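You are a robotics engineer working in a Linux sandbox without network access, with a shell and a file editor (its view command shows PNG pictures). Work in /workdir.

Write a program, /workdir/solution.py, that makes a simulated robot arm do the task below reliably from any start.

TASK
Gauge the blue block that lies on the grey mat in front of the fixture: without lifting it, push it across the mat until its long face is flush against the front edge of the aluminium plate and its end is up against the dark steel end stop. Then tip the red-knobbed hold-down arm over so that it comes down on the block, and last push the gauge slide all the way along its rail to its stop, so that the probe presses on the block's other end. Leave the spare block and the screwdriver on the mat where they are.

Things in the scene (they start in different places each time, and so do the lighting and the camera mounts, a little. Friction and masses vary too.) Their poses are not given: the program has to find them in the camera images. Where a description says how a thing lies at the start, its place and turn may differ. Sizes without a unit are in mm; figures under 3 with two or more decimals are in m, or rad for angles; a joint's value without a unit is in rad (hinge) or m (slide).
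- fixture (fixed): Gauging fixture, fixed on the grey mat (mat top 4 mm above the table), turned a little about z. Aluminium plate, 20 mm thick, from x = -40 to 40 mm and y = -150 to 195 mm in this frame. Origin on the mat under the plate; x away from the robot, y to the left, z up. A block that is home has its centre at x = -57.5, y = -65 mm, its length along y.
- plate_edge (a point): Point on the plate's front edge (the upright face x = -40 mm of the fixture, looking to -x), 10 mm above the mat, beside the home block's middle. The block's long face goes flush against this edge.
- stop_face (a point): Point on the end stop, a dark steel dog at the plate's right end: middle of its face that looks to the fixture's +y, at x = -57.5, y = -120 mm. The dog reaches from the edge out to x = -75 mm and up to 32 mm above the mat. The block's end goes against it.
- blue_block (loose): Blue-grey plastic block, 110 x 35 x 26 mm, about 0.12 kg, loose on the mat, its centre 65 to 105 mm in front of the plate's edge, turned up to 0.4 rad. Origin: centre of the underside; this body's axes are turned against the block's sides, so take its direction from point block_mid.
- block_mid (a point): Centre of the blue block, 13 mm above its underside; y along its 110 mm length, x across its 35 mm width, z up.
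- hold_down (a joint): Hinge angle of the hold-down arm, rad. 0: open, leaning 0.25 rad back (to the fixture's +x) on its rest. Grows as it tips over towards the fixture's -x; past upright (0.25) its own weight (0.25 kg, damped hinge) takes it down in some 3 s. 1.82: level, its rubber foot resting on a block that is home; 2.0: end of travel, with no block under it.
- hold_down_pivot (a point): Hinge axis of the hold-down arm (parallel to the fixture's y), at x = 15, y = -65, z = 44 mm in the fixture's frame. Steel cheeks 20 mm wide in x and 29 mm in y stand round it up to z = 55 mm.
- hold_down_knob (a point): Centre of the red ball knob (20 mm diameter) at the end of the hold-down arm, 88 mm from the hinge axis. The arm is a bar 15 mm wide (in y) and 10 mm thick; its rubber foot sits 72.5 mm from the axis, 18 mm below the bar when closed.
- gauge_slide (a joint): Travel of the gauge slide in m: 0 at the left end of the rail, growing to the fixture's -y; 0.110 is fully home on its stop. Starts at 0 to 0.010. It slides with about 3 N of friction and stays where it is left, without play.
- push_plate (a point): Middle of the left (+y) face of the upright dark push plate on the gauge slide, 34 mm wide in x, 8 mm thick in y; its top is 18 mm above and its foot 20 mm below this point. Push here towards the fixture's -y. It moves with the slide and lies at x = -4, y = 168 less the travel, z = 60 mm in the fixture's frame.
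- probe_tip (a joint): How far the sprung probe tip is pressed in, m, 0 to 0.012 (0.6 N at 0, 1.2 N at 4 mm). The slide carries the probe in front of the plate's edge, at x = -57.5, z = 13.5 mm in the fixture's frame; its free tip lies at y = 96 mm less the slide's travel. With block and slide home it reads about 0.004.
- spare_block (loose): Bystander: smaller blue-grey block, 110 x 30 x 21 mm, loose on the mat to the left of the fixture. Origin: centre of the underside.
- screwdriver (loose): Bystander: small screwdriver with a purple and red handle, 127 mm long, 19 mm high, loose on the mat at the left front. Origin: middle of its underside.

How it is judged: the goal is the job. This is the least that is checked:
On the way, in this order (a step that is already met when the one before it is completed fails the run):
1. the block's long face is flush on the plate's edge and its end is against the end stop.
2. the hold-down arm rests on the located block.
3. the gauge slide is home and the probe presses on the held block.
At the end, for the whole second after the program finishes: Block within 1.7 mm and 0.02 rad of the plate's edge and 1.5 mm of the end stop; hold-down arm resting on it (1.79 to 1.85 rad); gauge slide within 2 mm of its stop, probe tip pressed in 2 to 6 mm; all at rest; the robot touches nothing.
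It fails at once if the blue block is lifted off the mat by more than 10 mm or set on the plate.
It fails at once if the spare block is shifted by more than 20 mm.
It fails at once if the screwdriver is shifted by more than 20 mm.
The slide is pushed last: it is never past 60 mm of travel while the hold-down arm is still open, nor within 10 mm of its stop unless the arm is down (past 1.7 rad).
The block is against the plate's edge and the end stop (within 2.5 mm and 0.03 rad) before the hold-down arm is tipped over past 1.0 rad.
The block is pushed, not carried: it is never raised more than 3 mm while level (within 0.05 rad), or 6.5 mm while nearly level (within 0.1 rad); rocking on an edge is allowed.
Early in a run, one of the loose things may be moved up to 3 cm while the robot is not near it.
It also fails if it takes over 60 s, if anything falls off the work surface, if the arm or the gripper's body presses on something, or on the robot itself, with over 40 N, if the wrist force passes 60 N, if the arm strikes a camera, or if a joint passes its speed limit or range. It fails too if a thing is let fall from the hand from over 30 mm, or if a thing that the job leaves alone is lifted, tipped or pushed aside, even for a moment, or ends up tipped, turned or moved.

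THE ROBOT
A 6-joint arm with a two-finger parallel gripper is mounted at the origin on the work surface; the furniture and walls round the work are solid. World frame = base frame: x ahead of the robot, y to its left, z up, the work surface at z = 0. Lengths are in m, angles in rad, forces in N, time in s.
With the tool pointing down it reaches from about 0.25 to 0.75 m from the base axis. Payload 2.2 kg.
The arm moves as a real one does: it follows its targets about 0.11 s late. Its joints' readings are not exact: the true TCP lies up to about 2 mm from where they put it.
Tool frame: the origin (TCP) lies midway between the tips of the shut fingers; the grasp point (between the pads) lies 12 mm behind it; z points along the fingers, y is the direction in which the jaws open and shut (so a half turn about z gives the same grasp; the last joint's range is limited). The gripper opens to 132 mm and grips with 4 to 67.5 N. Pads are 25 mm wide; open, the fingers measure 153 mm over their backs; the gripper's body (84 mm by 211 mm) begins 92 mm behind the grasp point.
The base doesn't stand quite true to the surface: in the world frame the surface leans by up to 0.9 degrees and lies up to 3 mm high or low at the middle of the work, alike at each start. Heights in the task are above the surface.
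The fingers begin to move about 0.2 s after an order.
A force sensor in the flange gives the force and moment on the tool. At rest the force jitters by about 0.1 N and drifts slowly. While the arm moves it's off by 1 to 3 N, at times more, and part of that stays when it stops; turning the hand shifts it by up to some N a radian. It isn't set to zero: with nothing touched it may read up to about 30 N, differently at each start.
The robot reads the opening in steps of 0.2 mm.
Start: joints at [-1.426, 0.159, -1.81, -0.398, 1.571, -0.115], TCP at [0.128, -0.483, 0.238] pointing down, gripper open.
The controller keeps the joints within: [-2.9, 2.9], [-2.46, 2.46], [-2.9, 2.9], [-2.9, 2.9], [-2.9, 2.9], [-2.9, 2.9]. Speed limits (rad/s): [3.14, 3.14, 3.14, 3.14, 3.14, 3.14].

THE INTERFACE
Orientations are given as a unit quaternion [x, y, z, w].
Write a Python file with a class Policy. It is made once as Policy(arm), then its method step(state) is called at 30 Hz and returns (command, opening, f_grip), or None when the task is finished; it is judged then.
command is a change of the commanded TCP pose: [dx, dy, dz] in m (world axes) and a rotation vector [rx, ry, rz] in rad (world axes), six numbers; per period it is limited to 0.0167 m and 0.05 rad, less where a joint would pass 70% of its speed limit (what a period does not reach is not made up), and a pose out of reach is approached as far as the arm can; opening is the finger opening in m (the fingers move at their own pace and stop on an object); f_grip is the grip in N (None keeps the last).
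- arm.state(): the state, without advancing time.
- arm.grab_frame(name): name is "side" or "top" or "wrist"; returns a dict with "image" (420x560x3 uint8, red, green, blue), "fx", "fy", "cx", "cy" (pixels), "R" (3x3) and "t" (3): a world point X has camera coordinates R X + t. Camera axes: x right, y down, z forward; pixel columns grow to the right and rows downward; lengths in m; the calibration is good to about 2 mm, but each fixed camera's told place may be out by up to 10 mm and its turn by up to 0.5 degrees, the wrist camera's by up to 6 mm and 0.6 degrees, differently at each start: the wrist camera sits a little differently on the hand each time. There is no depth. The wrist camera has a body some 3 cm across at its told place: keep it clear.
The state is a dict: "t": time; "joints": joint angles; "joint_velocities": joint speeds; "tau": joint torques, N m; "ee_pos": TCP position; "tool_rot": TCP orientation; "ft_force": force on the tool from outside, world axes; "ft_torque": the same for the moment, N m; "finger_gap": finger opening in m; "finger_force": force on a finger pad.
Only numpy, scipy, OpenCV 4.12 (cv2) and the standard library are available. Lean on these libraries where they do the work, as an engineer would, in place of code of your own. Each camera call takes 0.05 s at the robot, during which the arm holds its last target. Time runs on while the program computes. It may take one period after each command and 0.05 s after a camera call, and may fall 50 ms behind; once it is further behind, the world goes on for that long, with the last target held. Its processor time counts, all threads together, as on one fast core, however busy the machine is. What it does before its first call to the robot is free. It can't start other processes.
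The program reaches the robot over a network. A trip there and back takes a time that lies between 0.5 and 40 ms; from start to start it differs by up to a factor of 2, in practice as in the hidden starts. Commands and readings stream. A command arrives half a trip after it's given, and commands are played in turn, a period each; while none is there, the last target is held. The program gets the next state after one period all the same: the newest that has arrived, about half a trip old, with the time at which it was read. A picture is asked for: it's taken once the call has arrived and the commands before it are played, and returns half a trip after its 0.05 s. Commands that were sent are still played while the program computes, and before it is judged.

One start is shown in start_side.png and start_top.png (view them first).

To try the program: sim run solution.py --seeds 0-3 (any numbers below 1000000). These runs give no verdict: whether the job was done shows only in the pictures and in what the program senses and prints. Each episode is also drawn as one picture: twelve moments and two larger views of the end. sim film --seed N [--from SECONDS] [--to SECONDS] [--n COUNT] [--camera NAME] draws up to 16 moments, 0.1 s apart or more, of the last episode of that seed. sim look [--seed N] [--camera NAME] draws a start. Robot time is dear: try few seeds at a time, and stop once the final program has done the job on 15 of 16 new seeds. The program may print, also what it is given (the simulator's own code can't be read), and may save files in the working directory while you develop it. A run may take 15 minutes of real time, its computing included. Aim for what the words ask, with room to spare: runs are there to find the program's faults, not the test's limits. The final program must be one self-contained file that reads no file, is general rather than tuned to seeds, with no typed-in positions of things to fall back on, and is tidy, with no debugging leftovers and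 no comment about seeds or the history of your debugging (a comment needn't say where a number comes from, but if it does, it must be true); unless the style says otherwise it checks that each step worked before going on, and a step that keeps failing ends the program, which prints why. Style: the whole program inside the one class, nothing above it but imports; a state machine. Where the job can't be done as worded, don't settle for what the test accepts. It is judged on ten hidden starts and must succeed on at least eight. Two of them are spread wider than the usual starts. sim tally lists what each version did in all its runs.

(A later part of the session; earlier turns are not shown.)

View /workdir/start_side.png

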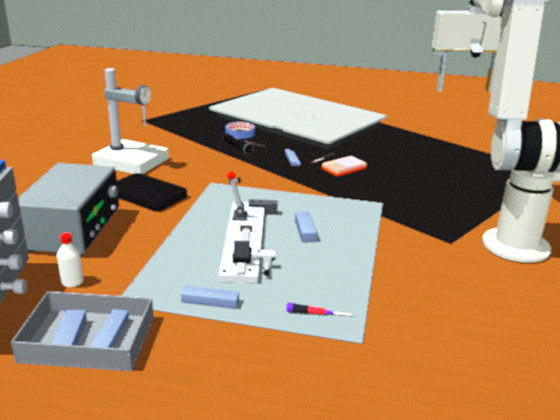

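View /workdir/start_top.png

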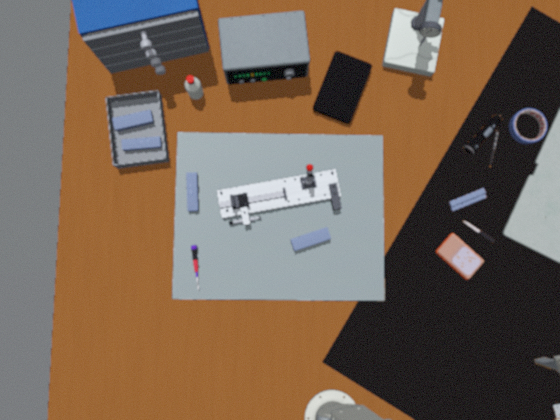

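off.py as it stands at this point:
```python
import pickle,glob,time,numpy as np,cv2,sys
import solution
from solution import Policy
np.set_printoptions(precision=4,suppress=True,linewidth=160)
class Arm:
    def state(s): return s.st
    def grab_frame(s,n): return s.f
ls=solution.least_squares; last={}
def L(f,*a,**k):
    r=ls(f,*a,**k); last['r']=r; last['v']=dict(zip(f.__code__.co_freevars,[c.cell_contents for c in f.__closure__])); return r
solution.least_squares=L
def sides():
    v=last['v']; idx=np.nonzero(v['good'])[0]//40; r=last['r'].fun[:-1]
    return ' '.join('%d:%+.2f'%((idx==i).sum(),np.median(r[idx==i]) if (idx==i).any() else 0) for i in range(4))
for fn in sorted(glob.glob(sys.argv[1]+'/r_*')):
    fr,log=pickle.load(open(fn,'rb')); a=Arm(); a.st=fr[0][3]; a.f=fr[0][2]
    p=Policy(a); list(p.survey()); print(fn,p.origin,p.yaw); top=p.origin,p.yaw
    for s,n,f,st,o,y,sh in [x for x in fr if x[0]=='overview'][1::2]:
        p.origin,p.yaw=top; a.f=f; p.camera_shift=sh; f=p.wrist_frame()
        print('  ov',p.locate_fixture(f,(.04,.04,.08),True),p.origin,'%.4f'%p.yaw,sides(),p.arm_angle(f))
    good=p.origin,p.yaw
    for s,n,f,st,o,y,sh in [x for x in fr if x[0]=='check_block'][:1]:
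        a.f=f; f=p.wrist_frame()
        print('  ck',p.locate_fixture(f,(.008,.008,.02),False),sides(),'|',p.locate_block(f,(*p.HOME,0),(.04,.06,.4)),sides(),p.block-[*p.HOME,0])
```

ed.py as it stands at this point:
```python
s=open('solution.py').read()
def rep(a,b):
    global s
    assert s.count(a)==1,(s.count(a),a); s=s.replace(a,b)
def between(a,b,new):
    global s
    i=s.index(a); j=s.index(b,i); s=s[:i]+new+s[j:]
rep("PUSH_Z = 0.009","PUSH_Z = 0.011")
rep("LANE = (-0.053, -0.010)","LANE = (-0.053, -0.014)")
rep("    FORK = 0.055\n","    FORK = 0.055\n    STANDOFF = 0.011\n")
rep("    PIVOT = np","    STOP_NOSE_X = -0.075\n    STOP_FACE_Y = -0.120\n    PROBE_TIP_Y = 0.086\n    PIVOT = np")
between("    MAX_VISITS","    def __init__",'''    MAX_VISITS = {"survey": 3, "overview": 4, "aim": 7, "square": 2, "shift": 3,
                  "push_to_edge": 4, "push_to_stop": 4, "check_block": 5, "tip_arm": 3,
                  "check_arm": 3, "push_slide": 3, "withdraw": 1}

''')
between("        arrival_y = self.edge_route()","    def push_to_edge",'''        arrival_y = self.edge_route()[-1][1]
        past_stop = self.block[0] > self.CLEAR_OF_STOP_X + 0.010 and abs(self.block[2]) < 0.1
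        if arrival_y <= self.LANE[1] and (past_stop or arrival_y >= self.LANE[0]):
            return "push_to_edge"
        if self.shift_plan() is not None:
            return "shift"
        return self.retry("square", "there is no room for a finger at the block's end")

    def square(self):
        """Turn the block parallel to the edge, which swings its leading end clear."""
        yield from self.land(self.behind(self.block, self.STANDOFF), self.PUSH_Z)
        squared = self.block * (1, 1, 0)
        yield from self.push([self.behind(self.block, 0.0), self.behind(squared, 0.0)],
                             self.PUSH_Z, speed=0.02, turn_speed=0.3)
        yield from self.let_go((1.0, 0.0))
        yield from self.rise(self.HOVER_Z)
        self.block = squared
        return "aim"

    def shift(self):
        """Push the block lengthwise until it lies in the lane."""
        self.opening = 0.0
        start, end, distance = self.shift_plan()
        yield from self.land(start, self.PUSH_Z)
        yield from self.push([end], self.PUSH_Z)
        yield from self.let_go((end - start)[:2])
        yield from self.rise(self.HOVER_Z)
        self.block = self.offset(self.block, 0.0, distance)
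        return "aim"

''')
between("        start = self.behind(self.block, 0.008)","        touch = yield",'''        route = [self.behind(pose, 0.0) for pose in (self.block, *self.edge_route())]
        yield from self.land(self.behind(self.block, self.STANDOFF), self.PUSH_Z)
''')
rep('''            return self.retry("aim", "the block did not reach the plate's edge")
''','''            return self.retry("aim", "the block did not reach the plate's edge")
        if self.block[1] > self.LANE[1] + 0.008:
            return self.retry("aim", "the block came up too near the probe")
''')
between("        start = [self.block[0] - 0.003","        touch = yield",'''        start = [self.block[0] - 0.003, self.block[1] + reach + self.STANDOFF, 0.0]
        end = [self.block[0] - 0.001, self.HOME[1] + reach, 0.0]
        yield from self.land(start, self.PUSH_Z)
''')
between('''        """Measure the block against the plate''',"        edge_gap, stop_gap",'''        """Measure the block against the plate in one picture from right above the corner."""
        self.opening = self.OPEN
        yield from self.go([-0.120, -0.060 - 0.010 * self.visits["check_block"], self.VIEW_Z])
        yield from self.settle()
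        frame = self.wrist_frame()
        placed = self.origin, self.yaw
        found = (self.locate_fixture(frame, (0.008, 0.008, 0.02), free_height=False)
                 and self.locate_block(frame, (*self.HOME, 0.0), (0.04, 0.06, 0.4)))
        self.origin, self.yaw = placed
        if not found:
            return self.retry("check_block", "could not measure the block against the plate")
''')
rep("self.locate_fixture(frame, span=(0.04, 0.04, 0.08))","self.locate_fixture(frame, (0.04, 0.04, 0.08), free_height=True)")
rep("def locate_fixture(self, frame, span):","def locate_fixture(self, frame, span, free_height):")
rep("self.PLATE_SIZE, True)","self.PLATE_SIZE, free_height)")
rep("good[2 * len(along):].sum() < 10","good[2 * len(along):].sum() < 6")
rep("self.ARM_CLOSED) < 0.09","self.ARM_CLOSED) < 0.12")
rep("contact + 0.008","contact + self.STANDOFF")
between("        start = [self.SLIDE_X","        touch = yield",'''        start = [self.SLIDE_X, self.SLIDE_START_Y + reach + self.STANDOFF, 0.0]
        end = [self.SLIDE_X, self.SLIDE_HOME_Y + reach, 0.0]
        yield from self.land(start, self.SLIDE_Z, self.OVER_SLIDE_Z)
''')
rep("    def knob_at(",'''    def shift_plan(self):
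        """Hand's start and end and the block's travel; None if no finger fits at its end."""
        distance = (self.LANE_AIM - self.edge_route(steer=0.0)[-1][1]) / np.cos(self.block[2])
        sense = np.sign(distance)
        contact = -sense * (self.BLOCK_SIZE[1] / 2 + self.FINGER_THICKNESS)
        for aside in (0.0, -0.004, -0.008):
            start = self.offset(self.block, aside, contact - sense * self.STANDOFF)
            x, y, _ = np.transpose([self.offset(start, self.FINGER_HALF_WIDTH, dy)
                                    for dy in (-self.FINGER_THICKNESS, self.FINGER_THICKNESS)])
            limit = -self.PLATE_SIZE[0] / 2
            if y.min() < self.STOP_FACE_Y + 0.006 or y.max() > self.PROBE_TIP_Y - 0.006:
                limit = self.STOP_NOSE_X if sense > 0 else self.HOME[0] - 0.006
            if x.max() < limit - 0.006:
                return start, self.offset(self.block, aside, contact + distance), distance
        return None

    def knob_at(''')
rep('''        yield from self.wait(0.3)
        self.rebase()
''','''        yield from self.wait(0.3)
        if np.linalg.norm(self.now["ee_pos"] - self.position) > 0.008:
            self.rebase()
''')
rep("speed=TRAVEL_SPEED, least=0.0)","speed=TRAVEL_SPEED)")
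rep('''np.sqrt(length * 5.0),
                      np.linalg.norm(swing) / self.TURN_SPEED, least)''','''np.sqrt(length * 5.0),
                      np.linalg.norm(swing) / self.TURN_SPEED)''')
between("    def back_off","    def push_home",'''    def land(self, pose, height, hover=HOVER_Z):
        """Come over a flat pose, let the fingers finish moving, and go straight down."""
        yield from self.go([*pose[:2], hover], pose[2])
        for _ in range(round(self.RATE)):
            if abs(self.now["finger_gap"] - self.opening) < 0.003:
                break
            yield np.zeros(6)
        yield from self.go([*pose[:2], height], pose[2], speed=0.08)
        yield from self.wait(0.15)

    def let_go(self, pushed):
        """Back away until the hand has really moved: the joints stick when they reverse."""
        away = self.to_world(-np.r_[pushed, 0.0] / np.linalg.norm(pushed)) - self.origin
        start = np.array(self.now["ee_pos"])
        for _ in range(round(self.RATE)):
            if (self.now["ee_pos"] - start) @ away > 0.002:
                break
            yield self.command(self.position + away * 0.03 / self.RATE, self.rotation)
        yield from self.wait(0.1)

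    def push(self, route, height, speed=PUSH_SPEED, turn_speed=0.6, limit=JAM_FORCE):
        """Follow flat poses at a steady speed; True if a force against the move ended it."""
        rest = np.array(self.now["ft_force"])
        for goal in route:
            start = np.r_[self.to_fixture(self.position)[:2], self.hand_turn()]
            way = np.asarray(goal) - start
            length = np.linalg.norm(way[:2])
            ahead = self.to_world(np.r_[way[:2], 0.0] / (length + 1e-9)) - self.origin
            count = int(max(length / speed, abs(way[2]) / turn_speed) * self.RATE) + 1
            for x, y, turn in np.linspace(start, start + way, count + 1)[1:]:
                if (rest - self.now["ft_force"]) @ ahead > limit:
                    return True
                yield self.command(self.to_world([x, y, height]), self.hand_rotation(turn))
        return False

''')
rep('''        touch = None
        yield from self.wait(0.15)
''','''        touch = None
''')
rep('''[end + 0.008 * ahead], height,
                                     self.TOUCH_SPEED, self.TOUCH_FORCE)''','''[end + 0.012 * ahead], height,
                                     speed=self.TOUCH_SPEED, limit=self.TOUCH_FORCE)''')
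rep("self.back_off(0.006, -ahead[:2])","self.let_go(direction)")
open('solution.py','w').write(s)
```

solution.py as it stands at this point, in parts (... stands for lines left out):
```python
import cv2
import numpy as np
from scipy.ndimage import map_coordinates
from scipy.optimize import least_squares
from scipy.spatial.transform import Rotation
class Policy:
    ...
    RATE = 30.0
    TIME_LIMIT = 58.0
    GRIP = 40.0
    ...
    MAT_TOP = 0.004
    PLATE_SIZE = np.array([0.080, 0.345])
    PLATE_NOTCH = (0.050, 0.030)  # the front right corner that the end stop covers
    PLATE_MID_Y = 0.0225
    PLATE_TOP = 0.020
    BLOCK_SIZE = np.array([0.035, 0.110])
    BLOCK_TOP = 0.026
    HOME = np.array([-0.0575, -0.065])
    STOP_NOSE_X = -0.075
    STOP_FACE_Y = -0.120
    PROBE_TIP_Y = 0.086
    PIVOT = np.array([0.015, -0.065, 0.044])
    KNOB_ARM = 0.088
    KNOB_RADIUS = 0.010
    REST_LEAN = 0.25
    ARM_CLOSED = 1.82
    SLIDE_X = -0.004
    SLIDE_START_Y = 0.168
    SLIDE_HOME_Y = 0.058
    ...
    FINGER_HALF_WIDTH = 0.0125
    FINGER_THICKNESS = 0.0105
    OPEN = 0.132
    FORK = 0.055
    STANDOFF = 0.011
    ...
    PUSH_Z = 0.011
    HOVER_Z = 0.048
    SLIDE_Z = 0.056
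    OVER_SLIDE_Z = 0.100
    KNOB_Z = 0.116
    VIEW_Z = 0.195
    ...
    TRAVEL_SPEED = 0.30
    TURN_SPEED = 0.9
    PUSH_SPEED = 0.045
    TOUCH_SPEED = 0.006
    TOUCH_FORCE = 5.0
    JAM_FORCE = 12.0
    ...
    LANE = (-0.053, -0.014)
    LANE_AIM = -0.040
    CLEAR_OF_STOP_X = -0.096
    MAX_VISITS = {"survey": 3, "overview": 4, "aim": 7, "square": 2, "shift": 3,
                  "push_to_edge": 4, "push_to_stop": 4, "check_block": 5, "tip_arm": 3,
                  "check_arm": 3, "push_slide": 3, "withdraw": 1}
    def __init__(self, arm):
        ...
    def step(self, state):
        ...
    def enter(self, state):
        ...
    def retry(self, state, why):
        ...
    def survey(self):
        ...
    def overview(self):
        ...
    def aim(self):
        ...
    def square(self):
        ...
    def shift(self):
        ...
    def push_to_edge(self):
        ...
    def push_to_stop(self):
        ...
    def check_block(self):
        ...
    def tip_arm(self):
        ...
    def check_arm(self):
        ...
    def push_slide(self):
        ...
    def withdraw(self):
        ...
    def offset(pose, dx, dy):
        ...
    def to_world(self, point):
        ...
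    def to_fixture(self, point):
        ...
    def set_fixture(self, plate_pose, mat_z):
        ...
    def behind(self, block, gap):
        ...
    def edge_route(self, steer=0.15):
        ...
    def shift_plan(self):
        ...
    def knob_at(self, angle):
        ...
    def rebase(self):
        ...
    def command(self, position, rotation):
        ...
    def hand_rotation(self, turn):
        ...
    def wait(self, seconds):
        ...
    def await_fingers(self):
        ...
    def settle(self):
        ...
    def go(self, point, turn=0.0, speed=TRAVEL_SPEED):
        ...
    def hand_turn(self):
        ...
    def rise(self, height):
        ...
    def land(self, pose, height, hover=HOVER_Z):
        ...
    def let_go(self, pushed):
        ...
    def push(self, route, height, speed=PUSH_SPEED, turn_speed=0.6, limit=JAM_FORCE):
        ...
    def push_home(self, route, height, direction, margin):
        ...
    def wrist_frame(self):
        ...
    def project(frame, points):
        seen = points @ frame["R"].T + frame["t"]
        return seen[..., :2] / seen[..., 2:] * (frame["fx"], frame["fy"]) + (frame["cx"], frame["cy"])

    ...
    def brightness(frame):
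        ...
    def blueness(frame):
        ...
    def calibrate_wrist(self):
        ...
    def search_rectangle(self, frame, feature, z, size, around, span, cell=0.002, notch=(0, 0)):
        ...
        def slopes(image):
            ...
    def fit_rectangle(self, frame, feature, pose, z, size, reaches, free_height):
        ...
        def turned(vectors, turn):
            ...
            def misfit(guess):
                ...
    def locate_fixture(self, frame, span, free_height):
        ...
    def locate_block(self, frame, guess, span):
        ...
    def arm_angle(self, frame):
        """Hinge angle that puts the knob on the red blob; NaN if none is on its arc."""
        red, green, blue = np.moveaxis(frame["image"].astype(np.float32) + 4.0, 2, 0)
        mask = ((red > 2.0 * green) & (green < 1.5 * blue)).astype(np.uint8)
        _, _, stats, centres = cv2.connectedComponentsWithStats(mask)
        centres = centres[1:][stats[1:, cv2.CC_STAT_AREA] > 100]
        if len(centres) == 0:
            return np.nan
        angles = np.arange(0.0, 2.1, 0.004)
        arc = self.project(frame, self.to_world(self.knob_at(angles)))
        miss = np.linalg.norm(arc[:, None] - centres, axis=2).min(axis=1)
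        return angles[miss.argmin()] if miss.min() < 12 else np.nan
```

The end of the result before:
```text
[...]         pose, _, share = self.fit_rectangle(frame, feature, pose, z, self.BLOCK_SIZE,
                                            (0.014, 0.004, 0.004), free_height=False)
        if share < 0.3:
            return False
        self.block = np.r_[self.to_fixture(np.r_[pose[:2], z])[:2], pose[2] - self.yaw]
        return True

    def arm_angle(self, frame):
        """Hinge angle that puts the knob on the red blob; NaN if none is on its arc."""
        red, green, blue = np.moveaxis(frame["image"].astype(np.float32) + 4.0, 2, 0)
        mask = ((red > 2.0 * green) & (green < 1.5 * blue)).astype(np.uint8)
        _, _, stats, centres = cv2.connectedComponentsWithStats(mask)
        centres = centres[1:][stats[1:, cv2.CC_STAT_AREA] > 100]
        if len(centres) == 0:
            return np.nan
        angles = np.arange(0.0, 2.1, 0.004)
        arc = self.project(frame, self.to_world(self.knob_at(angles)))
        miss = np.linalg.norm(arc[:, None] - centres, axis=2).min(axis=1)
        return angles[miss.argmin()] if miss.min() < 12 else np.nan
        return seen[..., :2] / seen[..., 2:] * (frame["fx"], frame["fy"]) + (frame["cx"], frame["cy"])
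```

```bash
cd /workdir; cat > ed6.py <<'E'
exec(open('ed.py').read().split('rep("PUSH_Z')[0])
rep('''        return seen[..., :2] / seen[..., 2:] * (frame["fx"], frame["fy"]) + (frame["cx"], frame["cy"])''','''        focal, centre = (frame["fx"], frame["fy"]), (frame["cx"], frame["cy"])
        return seen[..., :2] / seen[..., 2:] * focal + centre''')
rep("(red > 2.0 * green) & (green < 1.5 * blue)","(red > 1.6 * green) & (green < 1.3 * blue)")
open('solution.py','w').write(s)
E
python ed6.py; python off.py keep | grep ov | awk '{print $2,$NF}' | xargs; sim run solution.py --seeds 100-103; sim run solution.py --seeds 104-107
```

```text
True 0.0 True 0.0 True 0.0 True 0.0 True 0.0 True 0.0 True 0.0 True 0.0
seed 100: ran (30.57 s, 0.57 s of it while the program computed)
  peaks (forces smoothed over 0.04 s; joint_speed as a share of its limit): {'wrist_N': 13.0, 'joint_speed': 0.42}
  printed:
    Block: 0.7 mm off the edge, -0.2 mm off the stop, turned -0.000 rad
    Hold-down arm: 1.78 rad
    Slide: stopped 0.1 mm from the expected place
    Done: block home, hold-down on it, slide on its stop.
seed 101: ran (31.51 s, 0.44 s of it while the program computed)
  peaks (forces smoothed over 0.04 s; joint_speed as a share of its limit): {'wrist_N': 12.33, 'joint_speed': 0.4}
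  printed:
    Block: 0.5 mm off the edge, -0.0 mm off the stop, turned -0.002 rad
    Hold-down arm: 1.79 rad
    Slide: stopped -0.7 mm from the expected place
    Done: block home, hold-down on it, slide on its stop.
seed 102: ran (30.46 s, 0.5 s of it while the program computed)
  peaks (forces smoothed over 0.04 s; joint_speed as a share of its limit): {'wrist_N': 11.11, 'joint_speed': 0.39}
  printed:
    Block: 0.6 mm off the edge, -0.4 mm off the stop, turned 0.000 rad
    Hold-down arm: 1.79 rad
    Slide: stopped -0.5 mm from the expected place
    Done: block home, hold-down on it, slide on its stop.
seed 103: ran (30.0 s, 0.47 s of it while the program computed)
  peaks (forces smoothed over 0.04 s; joint_speed as a share of its limit): {'wrist_N': 13.33, 'joint_speed': 0.39}
  printed:
    Block: 0.4 mm off the edge, -0.4 mm off the stop, turned -0.003 rad
    Hold-down arm: 1.79 rad
    Slide: stopped 0.0 mm from the expected place
    Done: block home, hold-down on it, slide on its stop.
seed 100 drawn, picture: /workdir/pics/film_29_100.png
seed 101 drawn, picture: /workdir/pics/film_29_101.png
seed 102 drawn, picture: /workdir/pics/film_29_102.png
seed 103 drawn, picture: /workdir/pics/film_29_103.png
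4 run
seed 104: ran (30.69 s, 0.44 s of it while the program computed)
  peaks (forces smoothed over 0.04 s; joint_speed as a share of its limit): {'wrist_N': 10.26, 'joint_speed': 0.37}
  printed:
    Block: 0.4 mm off the edge, 0.0 mm off the stop, turned -0.002 rad
    Hold-down arm: 1.79 rad
    Slide: stopped -0.3 mm from the expected place
    Done: block home, hold-down on it, slide on its stop.
seed 105: ran (31.56 s, 0.5 s of it while the program computed)
  peaks (forces smoothed over 0.04 s; joint_speed as a share of its limit): {'wrist_N': 11.28, 'joint_speed': 0.4}
  printed:
    Block: 0.7 mm off the edge, -0.4 mm off the stop, turned 0.001 rad
    Hold-down arm: 1.79 rad
    Slide: stopped -0.8 mm from the expected place
    Done: block home, hold-down on it, slide on its stop.
seed 106: ran (30.32 s, 0.47 s of it while the program computed)
  peaks (forces smoothed over 0.04 s; joint_speed as a share of its limit): {'wrist_N': 10.13, 'joint_speed': 0.37}
  printed:
    Block: -0.4 mm off the edge, -0.8 mm off the stop, turned 0.002 rad
    Hold-down arm: 1.78 rad
    Slide: stopped 0.0 mm from the expected place
    Done: block home, hold-down on it, slide on its stop.
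seed 107: ran (31.16 s, 0.45 s of it while the program computed)
  peaks (forces smoothed over 0.04 s; joint_speed as a share of its limit): {'wrist_N': 10.35, 'joint_speed': 0.42}
  printed:
    Block: 0.6 mm off the edge, -0.7 mm off the stop, turned -0.000 rad
    Hold-down arm: 1.79 rad
    Slide: stopped -0.8 mm from the expected place
    Done: block home, hold-down on it, slide on its stop.
seed 104 drawn, picture: /workdir/pics/film_33_104.png
seed 105 drawn, picture: /workdir/pics/film_33_105.png
seed 106 drawn, picture: /workdir/pics/film_33_106.png
seed 107 drawn, picture: /workdir/pics/film_33_107.png
4 run
```

```bash
cd /workdir; sim run solution.py --seeds 108-111 | grep -v drawn; sim run solution.py --seeds 112-115 | grep -v drawn; python -c "
import cv2,glob,numpy as np
fs=[sorted(glob.glob(f'pics/film_*_{s}.png'))[-1] for s in range(100,116)]
a=[cv2.resize(cv2.imread(f)[820:1000,280:560],None,fx=1.6,fy=1.6,interpolation=cv2.INTER_CUBIC) for f in fs]
cv2.imwrite('m.png',np.vstack([np.hstack(a[i:i+4]) for i in range(0,16,4)]))
b=[np.hstack([cv2.imread(f)[70:200,40:230],cv2.imread(f)[520:650,940:1130]]) for f in fs]
cv2.imwrite('m2.png',np.vstack([np.hstack(b[i:i+4]) for i in range(0,16,4)]))"; sim film --seed 115 --from 6 --to 15 --n 16 --camera wrist
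```

View /workdir/m.png

View /workdir/m2.png

```text
seed 108: ran (30.87 s, 0.56 s of it while the program computed)
  peaks (forces smoothed over 0.04 s; joint_speed as a share of its limit): {'wrist_N': 12.04, 'joint_speed': 0.42}
  printed:
    Block: 0.5 mm off the edge, -0.5 mm off the stop, turned -0.000 rad
    Hold-down arm: 1.78 rad
    Slide: stopped -0.0 mm from the expected place
    Done: block home, hold-down on it, slide on its stop.
seed 109: ran (29.93 s, 0.47 s of it while the program computed)
  peaks (forces smoothed over 0.04 s; joint_speed as a share of its limit): {'wrist_N': 10.45, 'joint_speed': 0.38}
  printed:
    Block: 0.2 mm off the edge, -0.4 mm off the stop, turned 0.004 rad
    Hold-down arm: 1.80 rad
    Slide: stopped 0.2 mm from the expected place
    Done: block home, hold-down on it, slide on its stop.
seed 110: ran (31.25 s, 0.51 s of it while the program computed)
  peaks (forces smoothed over 0.04 s; joint_speed as a share of its limit): {'wrist_N': 11.33, 'joint_speed': 0.4}
  printed:
    Block: 0.6 mm off the edge, -0.8 mm off the stop, turned -0.002 rad
    Hold-down arm: 1.78 rad
    Slide: stopped -0.3 mm from the expected place
    Done: block home, hold-down on it, slide on its stop.
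seed 111: ran (30.87 s, 0.53 s of it while the program computed)
  peaks (forces smoothed over 0.04 s; joint_speed as a share of its limit): {'wrist_N': 10.1, 'joint_speed': 0.4}
  printed:
    Block: -0.2 mm off the edge, -0.8 mm off the stop, turned 0.001 rad
    Hold-down arm: 1.80 rad
    Slide: stopped -0.7 mm from the expected place
    Done: block home, hold-down on it, slide on its stop.
4 run
seed 112: ran (31.22 s, 0.46 s of it while the program computed)
  peaks (forces smoothed over 0.04 s; joint_speed as a share of its limit): {'wrist_N': 10.64, 'joint_speed': 0.36}
  printed:
    Block: 0.5 mm off the edge, -0.3 mm off the stop, turned -0.000 rad
    Hold-down arm: 1.78 rad
    Slide: stopped -0.6 mm from the expected place
    Done: block home, hold-down on it, slide on its stop.
seed 113: ran (30.6 s, 0.54 s of it while the program computed)
  peaks (forces smoothed over 0.04 s; joint_speed as a share of its limit): {'wrist_N': 9.7, 'joint_speed': 0.39}
  printed:
    Block: 0.2 mm off the edge, -0.3 mm off the stop, turned 0.002 rad
    Hold-down arm: 1.80 rad
    Slide: stopped -0.2 mm from the expected place
    Done: block home, hold-down on it, slide on its stop.
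seed 114: ran (30.81 s, 0.58 s of it while the program computed)
  peaks (forces smoothed over 0.04 s; joint_speed as a share of its limit): {'wrist_N': 11.79, 'joint_speed': 0.39}
  printed:
    Block: 0.6 mm off the edge, -0.6 mm off the stop, turned -0.003 rad
    Hold-down arm: 1.79 rad
    Slide: stopped -0.5 mm from the expected place
    Done: block home, hold-down on it, slide on its stop.
seed 115: ran (31.06 s, 0.55 s of it while the program computed)
  peaks (forces smoothed over 0.04 s; joint_speed as a share of its limit): {'wrist_N': 13.23, 'joint_speed': 0.39}
  printed:
    Block: 0.2 mm off the edge, -0.8 mm off the stop, turned 0.002 rad
    Hold-down arm: 1.79 rad
    Slide: stopped -0.1 mm from the expected place
    Done: block home, hold-down on it, slide on its stop.
4 run
picture: /workdir/pics/part_0_115.png
```

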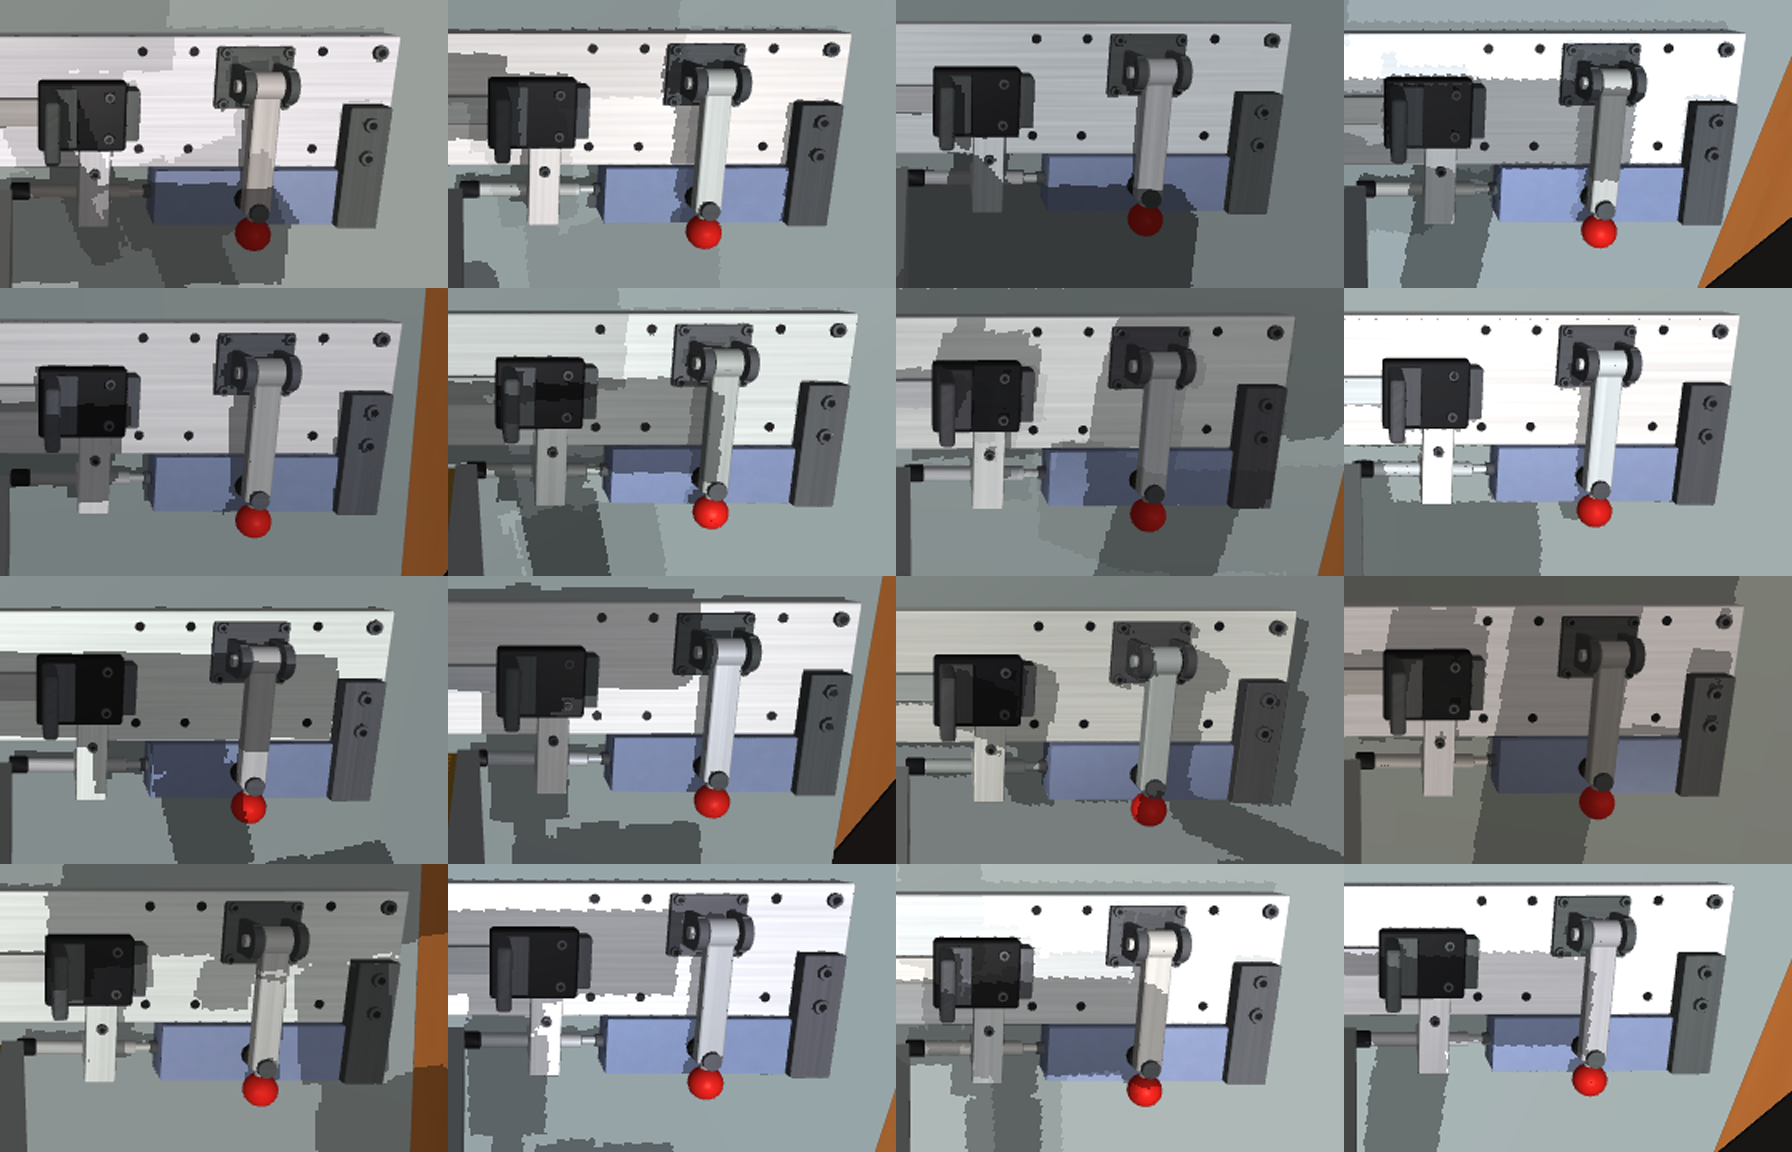

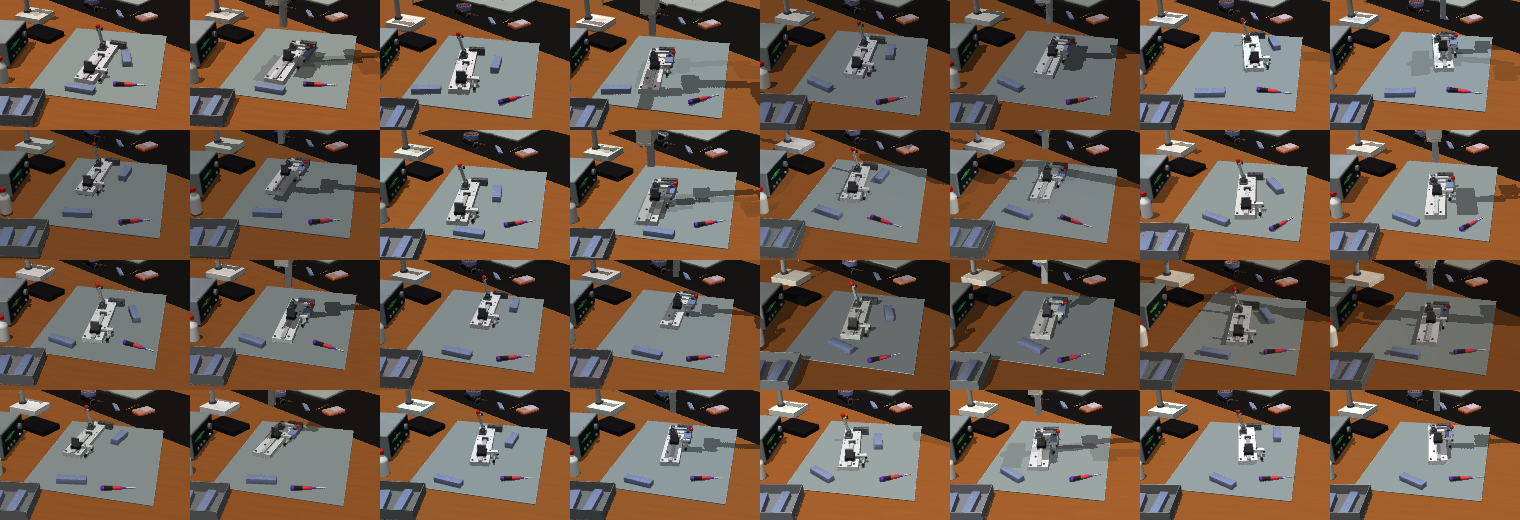

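```bash
cd /workdir; cat > off2.py <<'E'
import pickle,glob,numpy as np
from solution import Policy
class Arm:
    def state(s): return s.st
    def grab_frame(s,n): return s.f
for fn in sorted(glob.glob('d/r_*')):
    fr,log=pickle.load(open(fn,'rb')); a=Arm()
    _,_,a.f,a.st,o,y,sh=[x for x in fr if x[0]=='check_arm'][-1]
    p=Policy(a); p.origin,p.yaw,p.camera_shift=o,y,sh; f=p.wrist_frame(); a0=p.arm_angle(f)
    ok=p.locate_fixture(f,(.006,.006,.02),True)
    print('%.3f'%a0,ok,((p.origin-o)*1e3).round(1),'%.3f'%p.arm_angle(f))
E
python off2.py; sim tally | tail -25
```

View /workdir/pics/part_0_115.png

```text
1.784 True [ 0.5 -0.5 -0.5] 1.780
1.788 True [-1.   0.2 -0.1] 1.796
1.780 True [-0.6  0.2  0.6] 1.792
1.784 True [ 0.  -0.4 -0.9] 1.780
1.784 True [ 0.2 -0.1 -1.2] 1.772
version 1, probe.py: 1 runs, on seeds 0; peak wrist force 0 N, highest fall 0 mm, largest shift of a thing to be left alone 0 mm
version 2, probe.py: 1 runs, on seeds 0; peak wrist force 30 N, highest fall 0 mm, largest shift of a thing to be left alone 0 mm
version 3, probe2.py: 4 runs, on seeds 1-4; peak wrist force 1 N, highest fall 0 mm, largest shift of a thing to be left alone 0 mm
version 4, dev.py: 2 runs, on seeds 0-1; peak wrist force 16 N, highest fall 5 mm, largest shift of a thing to be left alone 0 mm
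version 5, dev.py: 4 runs, on seeds 0-3; peak wrist force 12 N, highest fall 0 mm, largest shift of a thing to be left alone 0 mm
version 6, dev.py: 4 runs, on seeds 0-3; peak wrist force 1 N, highest fall 0 mm, largest shift of a thing to be left alone 0 mm
version 7, dev.py: 4 runs, on seeds 0-3; peak wrist force 12 N, highest fall 0 mm, largest shift of a thing to be left alone 0 mm
version 8, dev.py: 5 runs, on seeds 2-6; peak wrist force 12 N, highest fall 0 mm, largest shift of a thing to be left alone 0 mm
version 9, solution.py as it stands: 16 runs, on seeds 100-115; peak wrist force 13 N, highest fall 0 mm, largest shift of a thing to be left alone 0 mm
```

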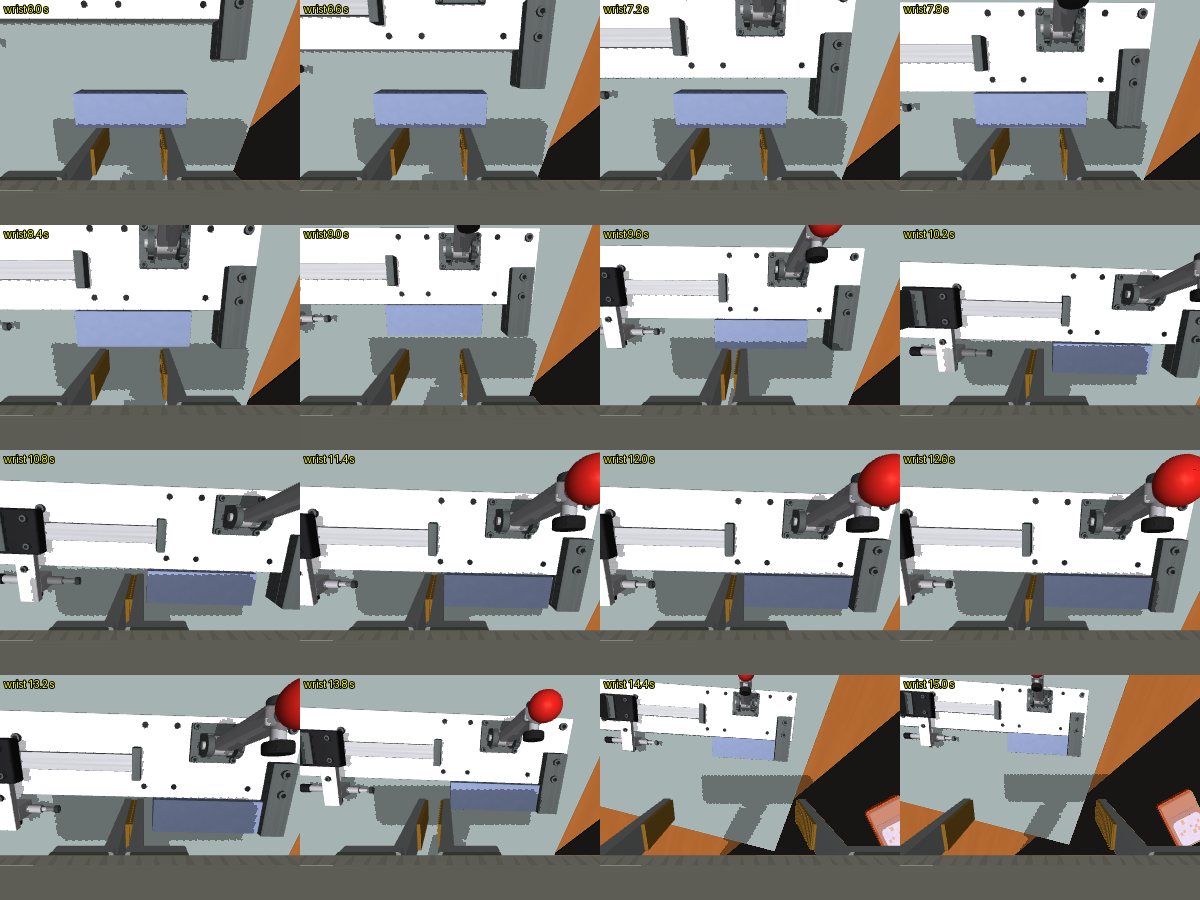

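```bash
cd /workdir; cat > off3.py <<'E'
import pickle,glob,numpy as np,cv2,solution
from solution import Policy
from scipy.spatial.transform import Rotation as R
ls=solution.least_squares; last={}
def L(f,*a,**k):
    r=ls(f,*a,**k); last.update(zip(f.__code__.co_freevars,[c.cell_contents for c in f.__closure__])); return r
solution.least_squares=L
class Arm:
    def state(s): return s.st
    def grab_frame(s,n): return s.f
for fn in sorted(glob.glob('d/r_*')):
    fr,log=pickle.load(open(fn,'rb')); a=Arm()
    _,_,a.f,a.st,o,y,sh=[x for x in fr if x[0]=='check_arm'][-1]
    p=Policy(a); p.origin,p.yaw,p.camera_shift=o,y,sh; f=p.wrist_frame(); a0=p.arm_angle(f)
    p.locate_fixture(f,(.006,.006,.02),True); v=last; g=v['good']
    def res(q):
        r=R.from_rotvec(q[3:6])*R.from_euler('z',y); e=r.inv().apply(v['eye']-q[:3]); d=r.inv().apply(v['rays'])
        h=e[:2]+d[:,:2]*(0.02-e[2])/d[:,2:]-[0,.0225]
        return (((h-v['outline'][g])*v['normals'][g]).sum(1)+q[6])*1e3
    q=ls(res,np.r_[o,0,0,0,0],loss='cauchy',f_scale=.3,x_scale=1e-3).x
    r=R.from_rotvec(q[3:6])*R.from_euler('z',y)
    im=f['image'].astype(float)+4; m=((im[...,0]>1.6*im[...,1])&(im[...,1]<1.3*im[...,2])).astype(np.uint8); m[:,:350]=0; m[340:]=0
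    c=max(cv2.findContours(m,0,1)[0],key=len); c,_=cv2.minEnclosingCircle(c)
    A=np.arange(1.5,2.1,.002)
    def ang(P): d=np.linalg.norm(p.project(f,P)-c,axis=1); return '%.3f(%.1fpx)'%(A[d.argmin()],d.min())
    p.origin,p.yaw=o,y
    print('%.3f'%a0,'circle',ang(p.to_world(p.knob_at(A))),'6dof',ang(q[:3]+r.apply(p.knob_at(A))),'tilt',q[3:5].round(3),'inset %.2f'%(q[6]*1e3))
E
python off3.py
```

```text
1.784 circle 1.790(2.2px) 6dof 1.820(0.7px) tilt [0.012 0.01 ] inset 0.52
1.788 circle 1.794(0.4px) 6dof 1.810(0.3px) tilt [-0.002  0.008] inset 0.81
1.780 circle 1.786(0.4px) 6dof 1.810(0.5px) tilt [-0.007  0.012] inset 0.78
1.784 circle 1.792(2.9px) 6dof 1.828(0.2px) tilt [0.016 0.009] inset 0.62
1.784 circle 1.790(2.2px) 6dof 1.802(0.6px) tilt [0.006 0.009] inset 0.55
```

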